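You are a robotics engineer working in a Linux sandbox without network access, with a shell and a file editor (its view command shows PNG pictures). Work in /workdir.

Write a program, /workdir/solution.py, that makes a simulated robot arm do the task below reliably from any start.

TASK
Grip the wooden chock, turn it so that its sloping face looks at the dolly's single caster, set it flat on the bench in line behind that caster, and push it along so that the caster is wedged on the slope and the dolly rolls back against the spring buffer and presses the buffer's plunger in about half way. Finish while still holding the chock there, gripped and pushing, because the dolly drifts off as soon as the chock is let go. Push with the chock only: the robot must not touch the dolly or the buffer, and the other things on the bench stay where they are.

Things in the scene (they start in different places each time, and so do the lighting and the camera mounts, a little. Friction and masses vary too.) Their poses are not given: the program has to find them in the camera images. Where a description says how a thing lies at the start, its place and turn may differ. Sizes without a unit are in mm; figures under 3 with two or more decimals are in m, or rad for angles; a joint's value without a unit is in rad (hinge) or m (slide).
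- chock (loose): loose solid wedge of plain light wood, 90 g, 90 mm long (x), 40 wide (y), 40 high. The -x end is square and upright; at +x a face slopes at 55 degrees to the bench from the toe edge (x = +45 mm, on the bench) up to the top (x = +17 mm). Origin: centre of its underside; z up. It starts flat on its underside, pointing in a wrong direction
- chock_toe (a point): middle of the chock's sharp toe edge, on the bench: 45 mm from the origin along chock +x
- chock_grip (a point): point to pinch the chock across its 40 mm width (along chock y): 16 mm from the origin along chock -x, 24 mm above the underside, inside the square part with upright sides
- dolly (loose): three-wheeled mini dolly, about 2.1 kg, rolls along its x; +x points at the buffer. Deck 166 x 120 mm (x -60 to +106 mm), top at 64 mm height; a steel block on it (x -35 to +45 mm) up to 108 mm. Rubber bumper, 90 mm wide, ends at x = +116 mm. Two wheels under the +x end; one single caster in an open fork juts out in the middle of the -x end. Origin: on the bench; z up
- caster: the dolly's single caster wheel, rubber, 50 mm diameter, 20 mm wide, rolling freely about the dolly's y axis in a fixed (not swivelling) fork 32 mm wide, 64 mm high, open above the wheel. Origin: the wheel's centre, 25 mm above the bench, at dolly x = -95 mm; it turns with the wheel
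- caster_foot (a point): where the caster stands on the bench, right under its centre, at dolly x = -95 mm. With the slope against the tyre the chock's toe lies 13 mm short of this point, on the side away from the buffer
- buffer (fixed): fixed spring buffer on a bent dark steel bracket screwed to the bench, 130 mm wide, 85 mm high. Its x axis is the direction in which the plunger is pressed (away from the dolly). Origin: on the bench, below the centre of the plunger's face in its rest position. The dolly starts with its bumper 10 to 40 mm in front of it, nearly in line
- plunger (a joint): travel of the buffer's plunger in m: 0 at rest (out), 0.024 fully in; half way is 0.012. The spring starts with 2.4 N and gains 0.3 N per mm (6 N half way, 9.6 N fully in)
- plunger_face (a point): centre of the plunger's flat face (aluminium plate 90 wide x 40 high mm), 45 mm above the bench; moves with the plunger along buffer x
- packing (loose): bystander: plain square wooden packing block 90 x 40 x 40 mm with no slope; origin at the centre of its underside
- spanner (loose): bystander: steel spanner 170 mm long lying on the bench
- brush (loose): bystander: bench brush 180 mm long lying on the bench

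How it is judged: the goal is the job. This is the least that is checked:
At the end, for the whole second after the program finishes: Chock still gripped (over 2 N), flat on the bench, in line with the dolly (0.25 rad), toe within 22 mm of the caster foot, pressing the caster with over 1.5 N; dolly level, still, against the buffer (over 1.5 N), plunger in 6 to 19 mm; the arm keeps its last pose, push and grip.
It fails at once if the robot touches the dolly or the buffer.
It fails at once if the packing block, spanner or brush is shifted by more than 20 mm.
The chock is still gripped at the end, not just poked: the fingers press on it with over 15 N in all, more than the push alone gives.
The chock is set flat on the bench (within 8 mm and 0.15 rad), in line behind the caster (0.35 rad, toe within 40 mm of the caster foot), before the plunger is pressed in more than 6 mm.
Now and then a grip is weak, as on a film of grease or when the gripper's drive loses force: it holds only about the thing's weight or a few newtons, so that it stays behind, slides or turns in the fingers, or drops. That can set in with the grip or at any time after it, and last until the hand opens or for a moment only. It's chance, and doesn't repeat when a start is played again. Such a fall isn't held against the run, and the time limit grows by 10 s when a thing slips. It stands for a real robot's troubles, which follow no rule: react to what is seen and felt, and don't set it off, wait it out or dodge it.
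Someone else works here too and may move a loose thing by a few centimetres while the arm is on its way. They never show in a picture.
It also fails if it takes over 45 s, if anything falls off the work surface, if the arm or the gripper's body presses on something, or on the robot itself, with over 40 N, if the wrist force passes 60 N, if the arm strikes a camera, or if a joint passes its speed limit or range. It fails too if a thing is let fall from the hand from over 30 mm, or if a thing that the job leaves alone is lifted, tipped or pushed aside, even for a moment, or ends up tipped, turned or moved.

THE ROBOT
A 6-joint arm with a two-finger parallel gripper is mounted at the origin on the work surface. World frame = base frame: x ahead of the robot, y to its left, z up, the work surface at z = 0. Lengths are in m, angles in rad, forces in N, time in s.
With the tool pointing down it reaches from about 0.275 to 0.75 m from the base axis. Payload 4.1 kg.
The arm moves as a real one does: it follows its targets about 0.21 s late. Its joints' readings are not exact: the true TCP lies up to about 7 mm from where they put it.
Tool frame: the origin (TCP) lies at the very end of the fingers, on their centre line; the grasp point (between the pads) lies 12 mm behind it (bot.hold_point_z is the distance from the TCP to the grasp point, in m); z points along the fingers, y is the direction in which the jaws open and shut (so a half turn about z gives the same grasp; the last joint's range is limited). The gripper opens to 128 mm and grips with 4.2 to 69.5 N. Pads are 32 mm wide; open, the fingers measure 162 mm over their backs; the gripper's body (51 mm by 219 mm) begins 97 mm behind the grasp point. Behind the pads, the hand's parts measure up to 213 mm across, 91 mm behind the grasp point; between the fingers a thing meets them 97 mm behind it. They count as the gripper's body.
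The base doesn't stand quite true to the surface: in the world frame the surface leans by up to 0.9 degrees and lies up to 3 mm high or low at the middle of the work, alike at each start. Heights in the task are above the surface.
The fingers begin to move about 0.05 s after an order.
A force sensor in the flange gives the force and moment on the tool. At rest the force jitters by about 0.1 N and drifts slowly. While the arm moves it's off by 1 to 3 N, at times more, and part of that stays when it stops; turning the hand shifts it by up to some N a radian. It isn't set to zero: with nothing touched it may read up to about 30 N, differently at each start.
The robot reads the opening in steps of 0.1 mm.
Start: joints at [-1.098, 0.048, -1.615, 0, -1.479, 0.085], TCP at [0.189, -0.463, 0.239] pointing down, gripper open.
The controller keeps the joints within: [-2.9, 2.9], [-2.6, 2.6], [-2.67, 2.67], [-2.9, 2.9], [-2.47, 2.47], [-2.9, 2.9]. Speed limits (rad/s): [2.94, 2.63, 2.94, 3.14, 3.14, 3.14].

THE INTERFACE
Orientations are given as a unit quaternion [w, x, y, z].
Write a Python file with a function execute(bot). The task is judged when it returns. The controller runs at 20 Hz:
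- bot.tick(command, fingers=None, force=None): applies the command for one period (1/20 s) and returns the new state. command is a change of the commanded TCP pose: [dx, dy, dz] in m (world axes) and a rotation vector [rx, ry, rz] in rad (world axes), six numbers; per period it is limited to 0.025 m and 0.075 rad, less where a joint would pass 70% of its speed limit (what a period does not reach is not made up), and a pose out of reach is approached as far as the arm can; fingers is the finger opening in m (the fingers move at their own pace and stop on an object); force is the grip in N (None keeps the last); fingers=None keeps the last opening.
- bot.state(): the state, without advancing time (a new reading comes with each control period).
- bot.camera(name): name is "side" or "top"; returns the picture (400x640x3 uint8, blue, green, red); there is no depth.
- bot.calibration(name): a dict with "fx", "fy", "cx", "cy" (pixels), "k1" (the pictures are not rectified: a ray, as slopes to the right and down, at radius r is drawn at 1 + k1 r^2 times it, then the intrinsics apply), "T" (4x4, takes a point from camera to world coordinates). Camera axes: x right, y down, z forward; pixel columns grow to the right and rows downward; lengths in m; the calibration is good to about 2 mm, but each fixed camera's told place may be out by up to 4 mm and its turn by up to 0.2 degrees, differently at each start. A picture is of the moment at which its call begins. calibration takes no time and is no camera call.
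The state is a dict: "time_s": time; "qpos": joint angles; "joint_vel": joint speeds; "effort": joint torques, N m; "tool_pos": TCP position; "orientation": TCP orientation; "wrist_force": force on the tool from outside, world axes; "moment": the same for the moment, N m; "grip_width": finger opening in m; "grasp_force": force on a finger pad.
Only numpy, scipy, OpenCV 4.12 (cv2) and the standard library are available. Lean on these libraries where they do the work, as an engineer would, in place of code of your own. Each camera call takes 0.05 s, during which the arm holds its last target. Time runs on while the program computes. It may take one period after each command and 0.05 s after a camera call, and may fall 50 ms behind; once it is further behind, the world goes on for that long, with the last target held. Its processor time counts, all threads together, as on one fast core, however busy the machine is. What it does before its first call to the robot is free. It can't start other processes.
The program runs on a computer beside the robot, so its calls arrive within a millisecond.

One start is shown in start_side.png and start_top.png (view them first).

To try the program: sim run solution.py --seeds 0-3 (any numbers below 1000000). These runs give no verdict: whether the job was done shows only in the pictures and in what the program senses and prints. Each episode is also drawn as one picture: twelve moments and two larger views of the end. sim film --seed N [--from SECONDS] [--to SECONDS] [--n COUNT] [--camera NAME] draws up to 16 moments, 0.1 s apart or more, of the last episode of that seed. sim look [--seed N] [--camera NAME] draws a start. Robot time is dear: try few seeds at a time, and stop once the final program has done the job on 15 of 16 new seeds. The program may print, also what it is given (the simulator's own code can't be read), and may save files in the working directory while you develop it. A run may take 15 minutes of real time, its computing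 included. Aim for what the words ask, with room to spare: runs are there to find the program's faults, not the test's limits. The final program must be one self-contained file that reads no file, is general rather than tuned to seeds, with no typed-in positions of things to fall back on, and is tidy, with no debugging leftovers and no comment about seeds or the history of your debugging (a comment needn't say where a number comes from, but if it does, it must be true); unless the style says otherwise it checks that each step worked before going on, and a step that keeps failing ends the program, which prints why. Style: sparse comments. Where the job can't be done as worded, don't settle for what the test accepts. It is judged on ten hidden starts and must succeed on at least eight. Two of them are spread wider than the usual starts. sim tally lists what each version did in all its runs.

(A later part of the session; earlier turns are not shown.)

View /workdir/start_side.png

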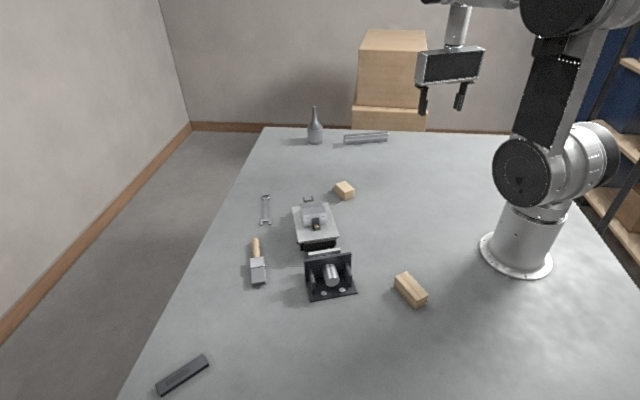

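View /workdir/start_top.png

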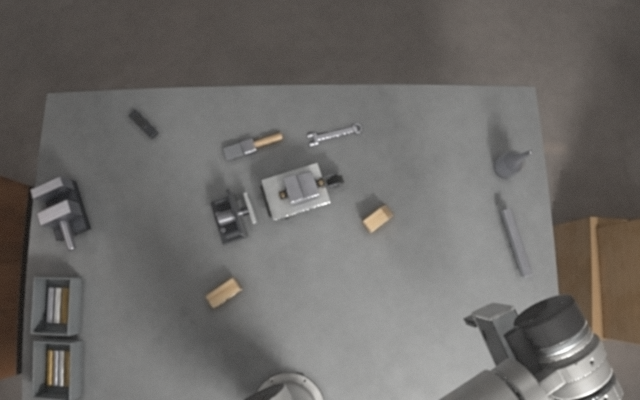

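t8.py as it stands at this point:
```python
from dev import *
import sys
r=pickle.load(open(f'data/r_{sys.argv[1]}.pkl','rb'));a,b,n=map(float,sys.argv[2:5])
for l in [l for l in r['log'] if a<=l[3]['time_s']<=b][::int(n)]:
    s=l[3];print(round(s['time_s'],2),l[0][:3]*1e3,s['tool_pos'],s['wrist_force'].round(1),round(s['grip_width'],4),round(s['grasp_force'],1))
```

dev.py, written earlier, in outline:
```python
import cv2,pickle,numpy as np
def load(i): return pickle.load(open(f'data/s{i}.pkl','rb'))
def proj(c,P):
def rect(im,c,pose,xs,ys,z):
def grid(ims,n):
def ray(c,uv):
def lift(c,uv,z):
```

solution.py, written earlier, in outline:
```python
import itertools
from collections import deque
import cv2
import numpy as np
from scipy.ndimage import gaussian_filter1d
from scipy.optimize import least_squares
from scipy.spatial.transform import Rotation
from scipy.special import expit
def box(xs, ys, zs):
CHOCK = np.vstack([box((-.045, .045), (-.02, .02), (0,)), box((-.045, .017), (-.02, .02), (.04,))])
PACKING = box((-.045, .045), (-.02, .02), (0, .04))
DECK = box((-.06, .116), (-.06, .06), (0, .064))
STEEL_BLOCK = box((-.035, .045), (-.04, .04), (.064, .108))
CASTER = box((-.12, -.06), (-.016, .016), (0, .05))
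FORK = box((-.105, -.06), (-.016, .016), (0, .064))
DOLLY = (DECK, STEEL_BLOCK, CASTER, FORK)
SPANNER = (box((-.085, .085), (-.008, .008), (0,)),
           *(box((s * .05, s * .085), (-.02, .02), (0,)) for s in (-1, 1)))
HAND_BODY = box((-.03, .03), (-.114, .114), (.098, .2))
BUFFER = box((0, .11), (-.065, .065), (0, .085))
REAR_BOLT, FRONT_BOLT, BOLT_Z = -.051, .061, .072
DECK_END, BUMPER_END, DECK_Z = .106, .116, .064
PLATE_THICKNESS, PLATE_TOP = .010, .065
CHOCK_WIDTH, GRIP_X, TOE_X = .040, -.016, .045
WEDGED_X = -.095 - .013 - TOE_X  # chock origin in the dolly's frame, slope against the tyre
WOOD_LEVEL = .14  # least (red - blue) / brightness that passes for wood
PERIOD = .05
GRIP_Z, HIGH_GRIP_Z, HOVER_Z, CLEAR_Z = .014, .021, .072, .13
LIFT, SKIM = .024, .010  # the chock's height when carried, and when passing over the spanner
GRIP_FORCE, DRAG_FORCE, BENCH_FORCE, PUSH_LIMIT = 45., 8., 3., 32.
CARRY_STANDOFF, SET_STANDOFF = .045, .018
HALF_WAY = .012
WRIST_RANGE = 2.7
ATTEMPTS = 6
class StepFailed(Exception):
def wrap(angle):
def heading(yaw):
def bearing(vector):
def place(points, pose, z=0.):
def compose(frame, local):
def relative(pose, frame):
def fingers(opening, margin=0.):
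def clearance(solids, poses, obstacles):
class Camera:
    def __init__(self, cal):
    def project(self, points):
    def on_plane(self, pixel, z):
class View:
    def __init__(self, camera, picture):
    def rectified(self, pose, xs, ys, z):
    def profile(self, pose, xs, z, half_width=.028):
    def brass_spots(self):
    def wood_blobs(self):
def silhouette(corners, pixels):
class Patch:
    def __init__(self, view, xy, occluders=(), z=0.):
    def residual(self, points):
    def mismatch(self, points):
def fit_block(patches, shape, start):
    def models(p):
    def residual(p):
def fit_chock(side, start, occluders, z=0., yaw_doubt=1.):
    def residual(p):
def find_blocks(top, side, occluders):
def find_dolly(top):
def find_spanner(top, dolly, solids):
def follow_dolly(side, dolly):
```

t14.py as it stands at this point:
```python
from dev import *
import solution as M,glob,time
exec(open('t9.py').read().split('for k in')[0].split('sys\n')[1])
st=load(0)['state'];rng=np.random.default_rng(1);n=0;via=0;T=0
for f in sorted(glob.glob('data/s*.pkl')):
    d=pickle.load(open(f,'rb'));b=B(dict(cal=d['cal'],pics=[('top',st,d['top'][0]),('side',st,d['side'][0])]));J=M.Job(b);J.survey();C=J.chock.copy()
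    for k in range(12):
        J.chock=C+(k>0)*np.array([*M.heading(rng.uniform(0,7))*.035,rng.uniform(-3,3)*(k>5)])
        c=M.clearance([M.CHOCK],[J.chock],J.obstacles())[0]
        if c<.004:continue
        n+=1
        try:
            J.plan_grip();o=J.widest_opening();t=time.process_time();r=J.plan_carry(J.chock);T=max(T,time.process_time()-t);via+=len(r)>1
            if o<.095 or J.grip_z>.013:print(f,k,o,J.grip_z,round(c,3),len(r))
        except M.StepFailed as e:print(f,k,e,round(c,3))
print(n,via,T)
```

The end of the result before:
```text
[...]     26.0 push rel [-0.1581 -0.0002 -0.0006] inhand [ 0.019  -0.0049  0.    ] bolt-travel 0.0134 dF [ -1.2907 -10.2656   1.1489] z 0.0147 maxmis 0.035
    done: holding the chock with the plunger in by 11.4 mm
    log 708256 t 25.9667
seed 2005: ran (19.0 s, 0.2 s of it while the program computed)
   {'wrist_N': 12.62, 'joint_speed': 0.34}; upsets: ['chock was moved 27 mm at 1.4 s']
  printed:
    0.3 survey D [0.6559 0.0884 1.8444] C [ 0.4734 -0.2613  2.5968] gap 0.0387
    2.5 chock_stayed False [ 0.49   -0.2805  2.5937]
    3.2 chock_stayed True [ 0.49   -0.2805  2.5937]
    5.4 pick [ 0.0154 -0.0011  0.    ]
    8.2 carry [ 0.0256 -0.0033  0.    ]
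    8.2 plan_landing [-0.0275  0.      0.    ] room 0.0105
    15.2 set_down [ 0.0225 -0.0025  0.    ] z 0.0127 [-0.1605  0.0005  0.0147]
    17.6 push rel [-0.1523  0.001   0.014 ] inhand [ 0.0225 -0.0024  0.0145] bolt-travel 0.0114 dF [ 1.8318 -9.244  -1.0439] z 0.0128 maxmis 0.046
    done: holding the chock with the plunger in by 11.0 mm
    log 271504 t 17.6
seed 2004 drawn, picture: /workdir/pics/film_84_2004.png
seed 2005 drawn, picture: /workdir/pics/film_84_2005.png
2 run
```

```bash
cd /workdir; python3 t8.py 708256 6.2 11.6 5; python3 t8.py 271504 9 17.6 8; python3 - <<'E'
from dev import *
o=[]
for k in('708256','271504'):
    r=pickle.load(open(f'data/r_{k}.pkl','rb'));P=[p for p in r['pics'] if p[0]=='side'];c=proj(r['cal']['side'],P[-1][1]['tool_pos']+(.02,0,0))
    for j in((0,2,3,-1) if k=='708256' else (0,5,6,-1)):
        o.append(cv2.resize(cv2.getRectSubPix(P[j][2],(120,120),tuple(c.round())),(480,480),interpolation=cv2.INTER_CUBIC))
cv2.imwrite('z_top.png',grid(o,4))
E
```

View /workdir/z_top.png

```text
6.27 [-0.      0.     -0.1104] [ 0.5611 -0.268   0.0725] [0.7 4.3 2.2] 0.1139 0.0
6.52 [-0.      0.     -1.1682] [ 0.5611 -0.2679  0.0714] [0.6 4.2 2.8] 0.1139 0.0
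6.77 [-0.      0.     -2.0071] [ 0.561  -0.2679  0.0663] [1.5 4.  2.5] 0.1139 0.0
7.02 [-0.    0.   -2.47] [ 0.5608 -0.2678  0.0569] [1.3 4.5 2.3] 0.1139 0.0
7.27 [-0.    0.   -2.47] [ 0.5608 -0.2678  0.045 ] [1.2 4.5 2.6] 0.1139 0.0
7.52 [-0.      0.     -2.0071] [ 0.5608 -0.2678  0.0328] [0.7 4.5 2.6] 0.1139 0.0
7.77 [-0.      0.     -1.1682] [ 0.5608 -0.2678  0.0225] [1.2 4.6 2.8] 0.1139 0.0
8.02 [-0.      0.     -0.1104] [ 0.5608 -0.2678  0.0161] [0.9 4.3 1.8] 0.1139 0.0
8.27 [-0.  0. -0.] [ 0.5609 -0.2679  0.0144] [0.8 4.5 2.4] 0.1139 0.0
8.52 [0. 0. 0.] [ 0.561  -0.2679  0.0143] [1.2 4.3 2.5] 0.1009 0.0
8.77 [0. 0. 0.] [ 0.561  -0.2679  0.0141] [1.3 4.9 4.3] 0.0794 7.3
9.02 [ 0.     -2.2242  0.    ] [ 0.561  -0.268   0.0141] [0.7 6.4 9.2] 0.0794 7.6
9.27 [ 0.     -3.6907  0.    ] [ 0.561  -0.2766  0.0141] [1.7 5.5 6.2] 0.0794 7.5
9.52 [ 0.     -2.2242  0.    ] [ 0.5613 -0.294   0.0141] [0.8 6.3 9.5] 0.0794 7.8
9.77 [ 0. -0.  0.] [ 0.5614 -0.3064  0.0141] [ 1.6  6.6 11.4] 0.0794 8.0
10.02 [ 0. -0.  0.] [ 0.5613 -0.3085  0.0141] [1.9 6.5 8.4] 0.0794 7.9
10.27 [0. 0. 0.] [ 0.5609 -0.3085  0.0137] [1.2 4.5 2.1] 0.0985 0.0
10.52 [0.     0.     0.8427] [ 0.5604 -0.3083  0.0133] [1.1 4.3 2.2] 0.0994 0.0
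10.77 [0.    0.    6.788] [ 0.5589 -0.3074  0.0182] [1.  4.4 0.6] 0.0994 0.0
11.02 [0.     0.     3.9714] [ 0.5615 -0.3083  0.0485] [1.6 4.1 2. ] 0.0994 0.0
11.27 [0. 0. 0.] [ 0.5624 -0.3086  0.0707] [0.9 4.4 2.4] 0.0994 0.0
11.52 [0. 0. 0.] [ 0.5604 -0.3077  0.0711] [0.9 4.1 1.7] 0.0994 0.0
9.0 [-0.      0.     -0.2943] [ 0.7063 -0.1019  0.0383] [ 0.9  4.5 -0.6] 0.0401 44.5
9.4 [-0.     0.    -0.898] [ 0.706  -0.1019  0.0351] [0.2 4.5 0.2] 0.0401 44.5
9.8 [-0.      0.     -0.6037] [ 0.7058 -0.1019  0.0282] [-0.2  4.8 -0.3] 0.0401 44.5
10.2 [-0.  0. -0.] [ 0.7058 -0.1019  0.0242] [0.4 4.2 0.1] 0.0401 44.5
10.6 [-0.0672  0.2395 -0.    ] [ 0.7059 -0.1019  0.0241] [0.3 4.4 0.3] 0.0401 44.5
11.0 [-0.2072  0.7383 -0.    ] [ 0.7048 -0.0994  0.0232] [ 0.8  4.6 -0.2] 0.0401 44.5
11.4 [-0.3062  1.0908 -0.    ] [ 0.7035 -0.0933  0.024 ] [0.2 4.1 0.3] 0.0401 44.5
11.8 [-0.3445  1.2273 -0.    ] [ 0.7012 -0.0848  0.0241] [ 1.7  2.  -0.3] 0.0401 44.5
12.2 [-0.3146  1.1207 -0.    ] [ 0.6983 -0.0749  0.024 ] [0.9 2.2 0.1] 0.0401 44.5
12.6 [-0.2223  0.7921 -0.    ] [ 0.6959 -0.0662  0.024 ] [ 1.2  3.  -0.5] 0.0401 44.5
13.0 [-0.0861  0.3067 -0.    ] [ 0.6942 -0.0602  0.024 ] [ 1.   3.1 -0.4] 0.0401 44.5
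13.4 [-0.  0. -0.] [ 0.6936 -0.0581  0.024 ] [0.9 2.5 0.3] 0.0401 44.5
13.8 [ 0.   0.  -0.9] [ 0.6939 -0.0579  0.0235] [0.6 3.7 0.2] 0.0401 44.5
14.2 [ 0.    0.   -0.35] [ 0.6934 -0.0578  0.0173] [0.3 4.4 0.1] 0.0401 44.5
14.6 [ 0.    0.   -0.35] [ 0.6936 -0.0578  0.0148] [0.6 4.3 0.2] 0.0401 44.5
15.0 [0. 0. 0.] [ 0.6938 -0.0578  0.0127] [-0.6  6.   8.8] 0.0401 44.5
15.55 [-0.5049  1.9356  0.0069] [ 0.6921 -0.0531  0.0129] [0.6 3.2 3.4] 0.0401 44.5
16.1 [-0.2432  0.8664 -0.0367] [ 0.6884 -0.0386  0.0132] [ 3.2 -5.4 -1.4] 0.0401 44.5
16.65 [ 0.      0.     -0.0354] [ 0.6865 -0.0329  0.013 ] [ 3.1 -7.5 -0.9] 0.0401 44.5
17.15 [ 0.      0.     -0.0332] [ 0.6864 -0.0326  0.0128] [ 3.3 -8.1 -1. ] 0.0401 44.5
```

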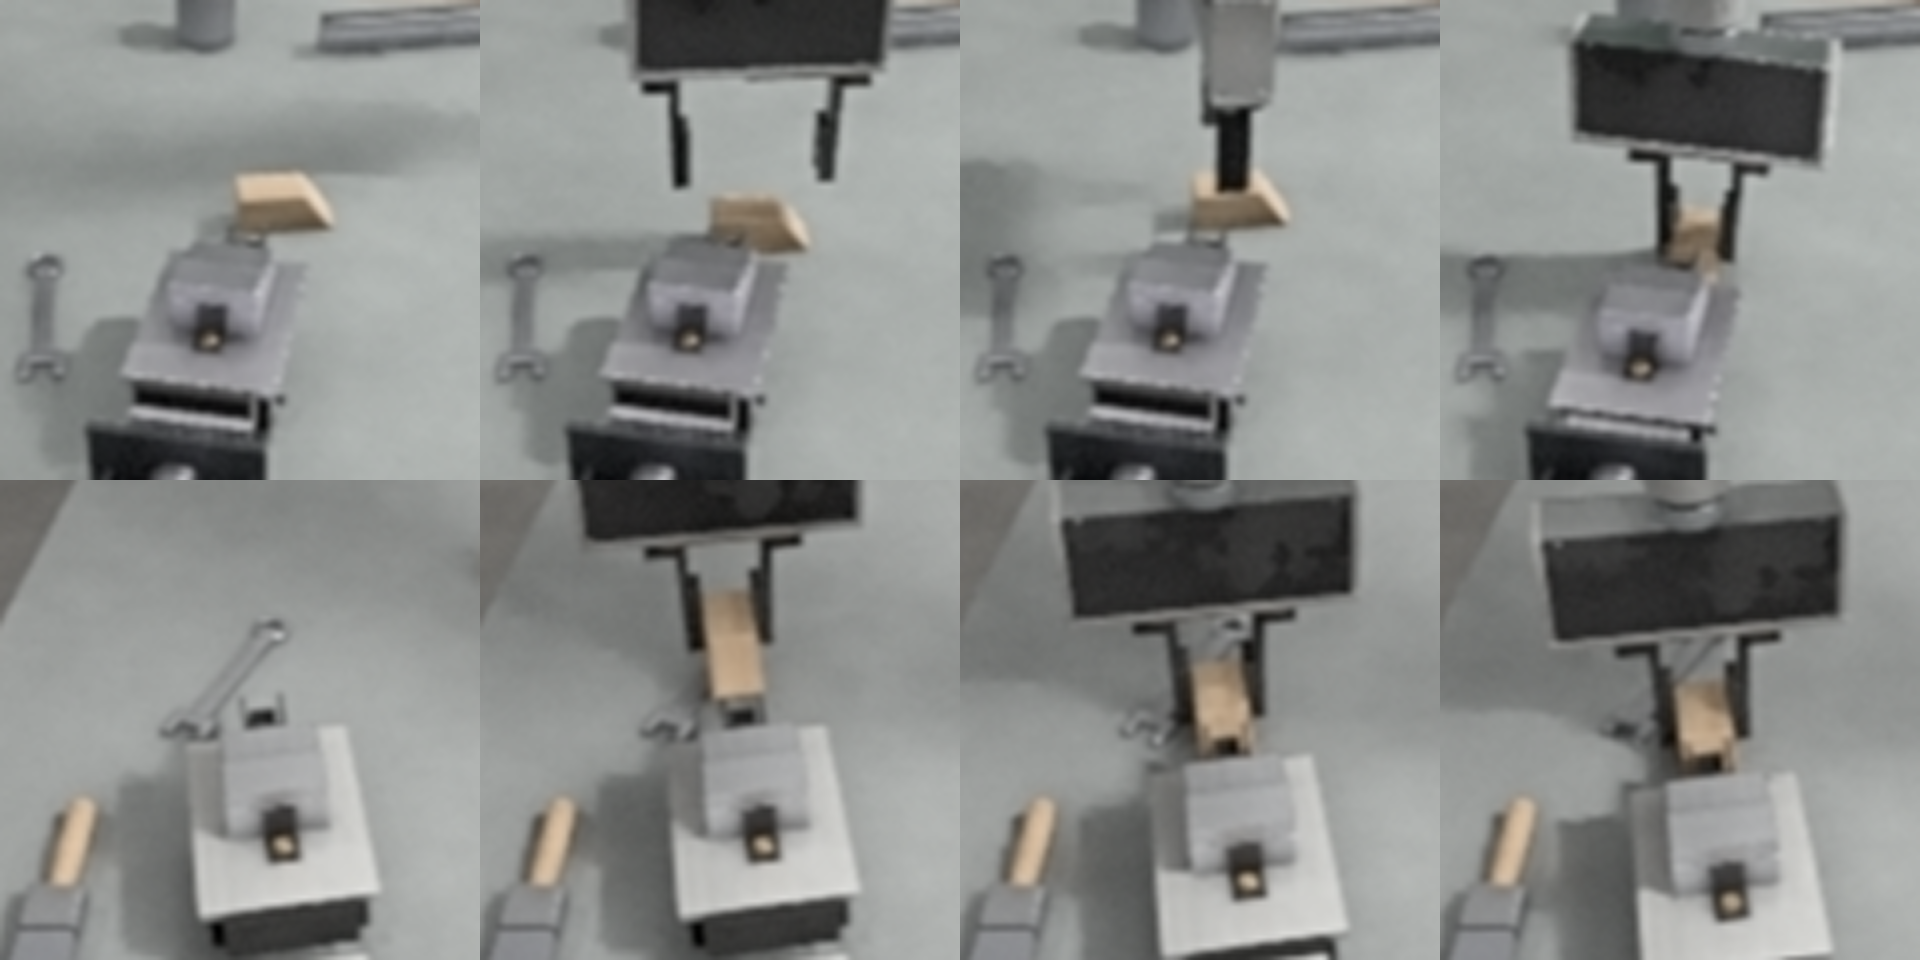

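```bash
cd /workdir; cat > t14.py <<'E'
from dev import *
import solution as M,glob,time,collections
exec(open('t9.py').read().split('for k in')[0].split('sys\n')[1])
st=load(0)['state'];rng=np.random.default_rng(1);N=collections.Counter()
class Go(Exception):pass
def hov(*a):raise Go
for f in sorted(glob.glob('data/s*.pkl')):
    d=pickle.load(open(f,'rb'));b=B(dict(cal=d['cal'],pics=[('top',st,d['top'][0]),('side',st,d['side'][0])]));J=M.Job(b);J.survey();C=J.chock.copy();J.hover=hov
    L=J.plan_landing()
    if L!=(.018,0,0):print(f,np.array(L),J.lane_room(J.behind_caster(L[0],0,*L[1:])))
    for k in range(16):
        J.chock=C+(k>0)*np.array([*M.heading(rng.uniform(0,7))*.035,rng.uniform(-3,3)*(k>7)])
        c=M.clearance([M.CHOCK],[J.chock],J.obstacles())[0]
        if c<.004:continue
        try:
            if not J.widest_opening(J.chock):J.drag_clear()
            J.plan_carry(J.chock);N['ok']+=1
        except Go:N['drag']+=1
        except M.StepFailed as e:print(f,k,e,round(c,3));N['fail']+=1
print(N)
E
python3 t14.py;  awk 'length>112' solution.py; sim run solution.py --seeds 3000-3007 | sed 's/peaks (forces.*limit)://' | grep -v -e printed: -e drawn
```

```text
data/s113.pkl 2 there is no room for the fingers round the chock 0.012
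data/s122.pkl [-0.008  0.     0.   ] 0.010633544102181626
data/s13.pkl 1 there is no room for the fingers round the chock 0.005
data/s2005.pkl [-0.0275  0.      0.    ] 0.010535486883340783
Counter({'ok': 779, 'drag': 11, 'fail': 2})
seed 3000: ran (17.47 s, 0.22 s of it while the program computed)
   {'wrist_N': 12.38, 'joint_speed': 0.52}; upsets: ['chock was moved 17 mm at 1.5 s']
    done: holding the chock with the plunger in by 12.0 mm
seed 3001: ran (15.63 s, 0.23 s of it while the program computed)
   {'wrist_N': 10.34, 'joint_speed': 0.41}
    done: holding the chock with the plunger in by 12.1 mm
seed 3002: ran (15.29 s, 0.24 s of it while the program computed)
   {'wrist_N': 18.63, 'joint_speed': 0.29}
    done: holding the chock with the plunger in by 12.0 mm
seed 3003: ran (17.3 s, 0.25 s of it while the program computed)
   {'wrist_N': 14.12, 'joint_speed': 0.53}
    done: holding the chock with the plunger in by 12.0 mm
seed 3004: ran (17.42 s, 0.23 s of it while the program computed)
   {'wrist_N': 13.69, 'joint_speed': 0.45}
    done: holding the chock with the plunger in by 11.3 mm
seed 3005: ran (15.77 s, 0.22 s of it while the program computed)
   {'wrist_N': 18.87, 'joint_speed': 0.32}; upsets: ['chock was moved 35 mm at 1.7 s']
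    done: holding the chock with the plunger in by 12.1 mm
seed 3006: ran (17.32 s, 0.22 s of it while the program computed)
   {'wrist_N': 12.98, 'joint_speed': 0.46}; upsets: ['chock was moved 27 mm at 1.6 s']
    done: holding the chock with the plunger in by 11.3 mm
seed 3007: ran (15.62 s, 0.23 s of it while the program computed)
   {'wrist_N': 14.54, 'joint_speed': 0.48}; upsets: ['chock was moved 22 mm at 1.6 s']
    done: holding the chock with the plunger in by 12.9 mm
8 run
```

```bash
cd /workdir; sim run solution.py --seeds 3008-3015 | sed 's/peaks (forces.*limit)://' | grep -v -e printed: -e drawn
python3 - <<'E'
import cv2,glob
from dev import grid
o=[]
for s in range(3000,3016):
    im=cv2.imread(glob.glob(f'pics/film_*_{s}.png')[0]);c=cv2.resize(im[815:1075,780:1040],(480,480),interpolation=cv2.INTER_CUBIC)
    cv2.putText(c,str(s),(5,25),0,.8,(0,255,255),2);o.append(c)
cv2.imwrite('z_top.png',grid(o,4))
E
```

View /workdir/z_top.png

```text
seed 3008: stopped at 45.00 s: out of time (45.0 s, 0.99 s of it while the program computed)
   {'wrist_N': 3.5, 'joint_speed': 0.29}; upsets: ['chock was moved 26 mm at 2.0 s']
    attempt 1 failed at 7.6 s: there is no clear way to the caster
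    attempt 2 failed at 15.6 s: there is no clear way to the caster
    attempt 3 failed at 23.5 s: there is no clear way to the caster
    attempt 4 failed at 31.5 s: there is no clear way to the caster
    attempt 5 failed at 39.4 s: there is no clear way to the caster
seed 3009: ran (16.81 s, 0.26 s of it while the program computed)
   {'wrist_N': 13.45, 'joint_speed': 0.44}; upsets: ['chock was moved 21 mm at 1.4 s']
    done: holding the chock with the plunger in by 11.4 mm
seed 3010: ran (16.26 s, 0.21 s of it while the program computed)
   {'wrist_N': 15.23, 'joint_speed': 0.45}; upsets: ['chock was moved 18 mm at 1.4 s']
    done: holding the chock with the plunger in by 12.5 mm
seed 3011: ran (15.13 s, 0.23 s of it while the program computed)
   {'wrist_N': 13.77, 'joint_speed': 0.24}; upsets: ['chock was moved 27 mm at 1.2 s']
    done: holding the chock with the plunger in by 12.4 mm
seed 3012: ran (17.43 s, 0.23 s of it while the program computed)
   {'wrist_N': 12.09, 'joint_speed': 0.48}
    done: holding the chock with the plunger in by 12.1 mm
seed 3013: ran (14.58 s, 0.23 s of it while the program computed)
   {'wrist_N': 16.6, 'joint_speed': 0.52}
    done: holding the chock with the plunger in by 12.3 mm
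seed 3014: ran (15.98 s, 0.23 s of it while the program computed)
   {'wrist_N': 10.68, 'joint_speed': 0.48}; upsets: ['chock was moved 22 mm at 1.2 s']
    done: holding the chock with the plunger in by 12.3 mm
seed 3015: ran (15.04 s, 0.24 s of it while the program computed)
   {'wrist_N': 20.45, 'joint_speed': 0.32}; upsets: ['chock was moved 17 mm at 0.8 s']
    done: holding the chock with the plunger in by 12.5 mm
8 run
```

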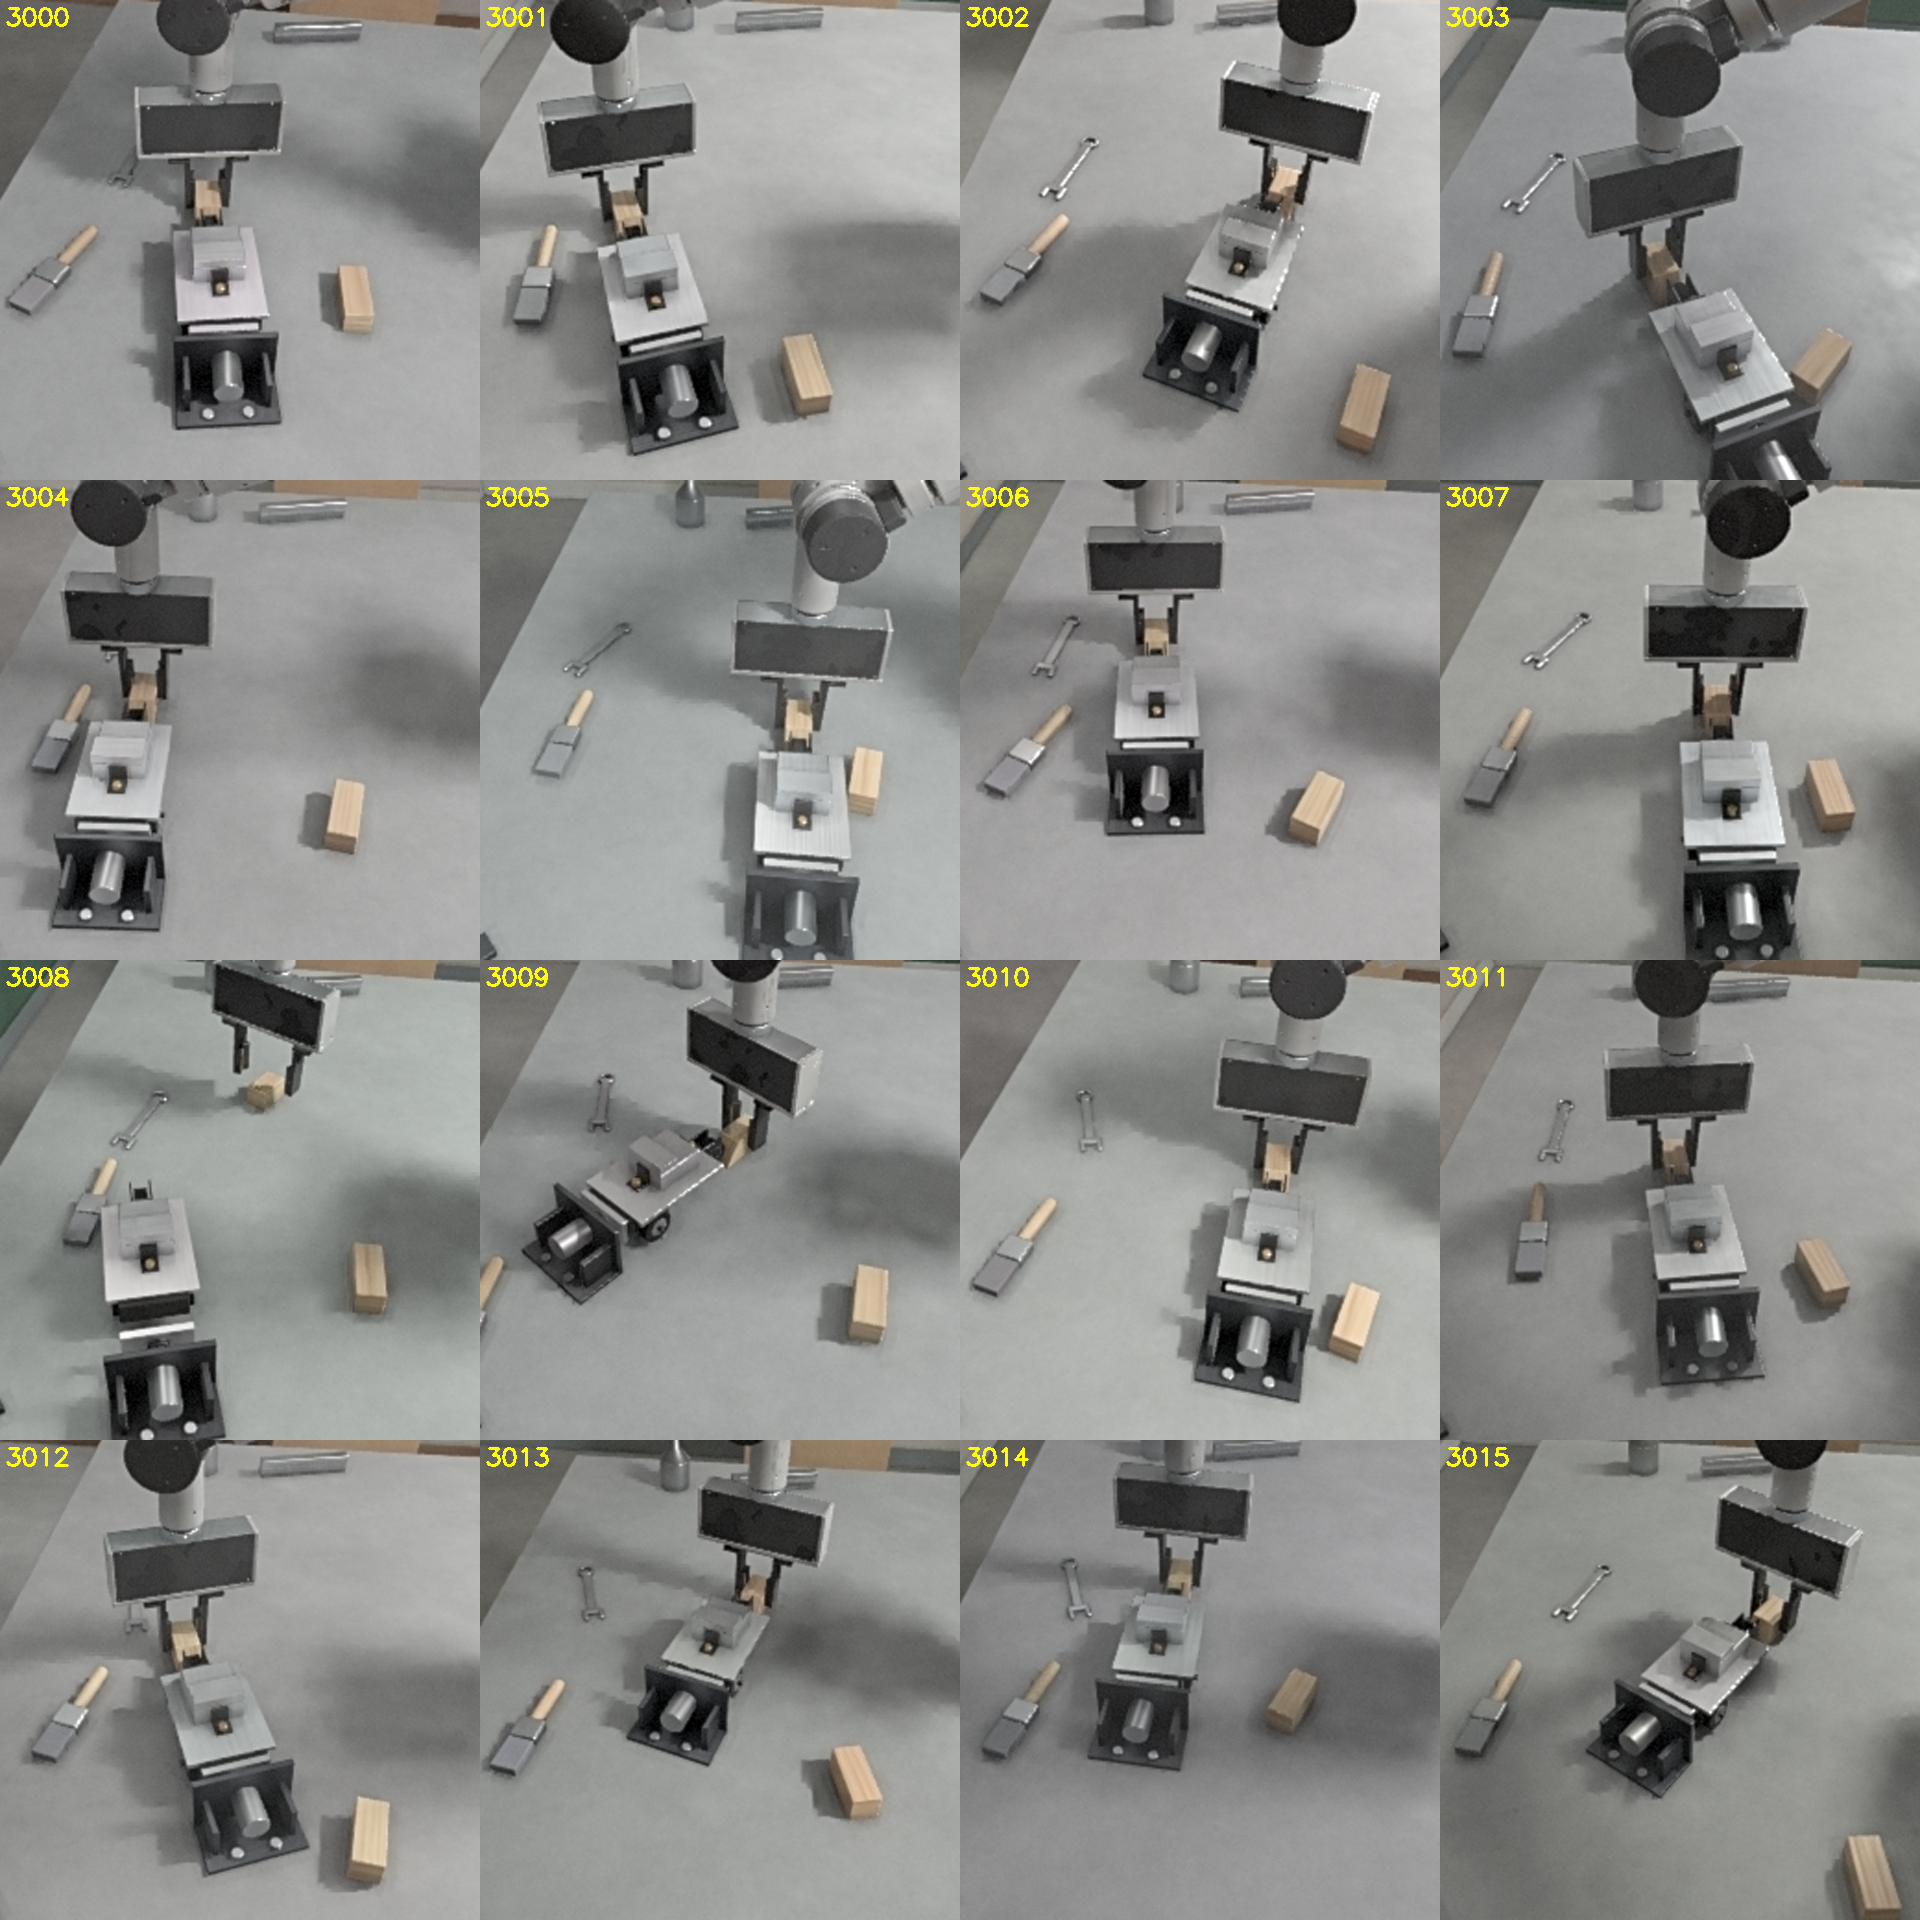

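```bash
cd /workdir; sim tally solution.py | tail -8; wc -l solution.py; grep -n '#' solution.py; python3 - <<'E'
import re,collections
s=open('solution.py').read();c=collections.Counter(re.findall(r'\w+',s))
print([n for n in set(re.findall(r'def (\w+)',s)+re.findall(r'\b[A-Z_]{3,}\b',s)+re.findall(r'import (\w+)',s)) if c[n]<2], re.findall(r'seed|open\(|DBG|DK\b',s))
E
rm -f run.py sol2.py old.py keys z_*.png
```

```text
version 6, cap.py: 32 runs, on seeds 100-129,2004-2005; peak wrist force 0 N, highest fall 0 mm, largest shift of a thing to be left alone 0 mm
version 7, run.py: 5 runs, on seeds 10-11,111,114,123; peak wrist force 18 N, highest fall 0 mm, largest shift of a thing to be left alone 0 mm
version 8, run.py: 2 runs, on seeds 20-21; peak wrist force 22 N, highest fall 0 mm, largest shift of a thing to be left alone 0 mm
version 9, run.py: 2 runs, on seeds 22-23; peak wrist force 53 N, highest fall 14 mm, largest shift of a thing to be left alone 0 mm
version 10, run.py: 1 runs, on seeds 23; peak wrist force 17 N, highest fall 14 mm, largest shift of a thing to be left alone 0 mm
version 11, solution.py: 8 runs, on seeds 2000-2007; peak wrist force 16 N, highest fall 2 mm, largest shift of a thing to be left alone 0 mm
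version 12, run.py: 2 runs, on seeds 2004-2005; peak wrist force 13 N, highest fall 0 mm, largest shift of a thing to be left alone 0 mm
version 13, solution.py as it stands: 16 runs, on seeds 3000-3015; peak wrist force 20 N, highest fall 0 mm, largest shift of a thing to be left alone 0 mm
816 solution.py
39:WEDGED_X = -.095 - .013 - TOE_X  # chock origin in the dolly's frame, slope against the tyre
40:WOOD_LEVEL = .14  # least (red - blue) / brightness that passes for wood
44:LIFT, SKIM = .024, .010  # the chock's height when carried, and when passing over the spanner
56:# ---------------------------------------------------------------- geometry
102:# ---------------------------------------------------------------- vision
134:        # Colour bleeds onto black neighbours; the floor keeps them from passing for wood.
273:    # Unlike a gradient, this ignores the edges of shadows.
338:# ---------------------------------------------------------------- motion
438:# ---------------------------------------------------------------- the job
447:        self.flip = 0.  # hand yaw minus the held chock's yaw
451:        self.lane = 0.  # the chock's intended offset from the dolly's centre line
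498:            # Make the cameras agree on the bolt; the side one is the less sure along its line of sight.
669:            # A tight spot at either end is unavoidable, but the room must grow away from it.
705:            # Skim over the spanner, rolling the dolly ahead if need be, but not onto the plunger.
763:            # The arm's lag is motion still to come, apart from the little that it gives under load.
['MORPH_CLOSE', 'execute', 'numpy', 'INTER_CUBIC', 'WARP_INVERSE_MAP', 'INTER_LINEAR', 'MORPH_ELLIPSE'] []
```

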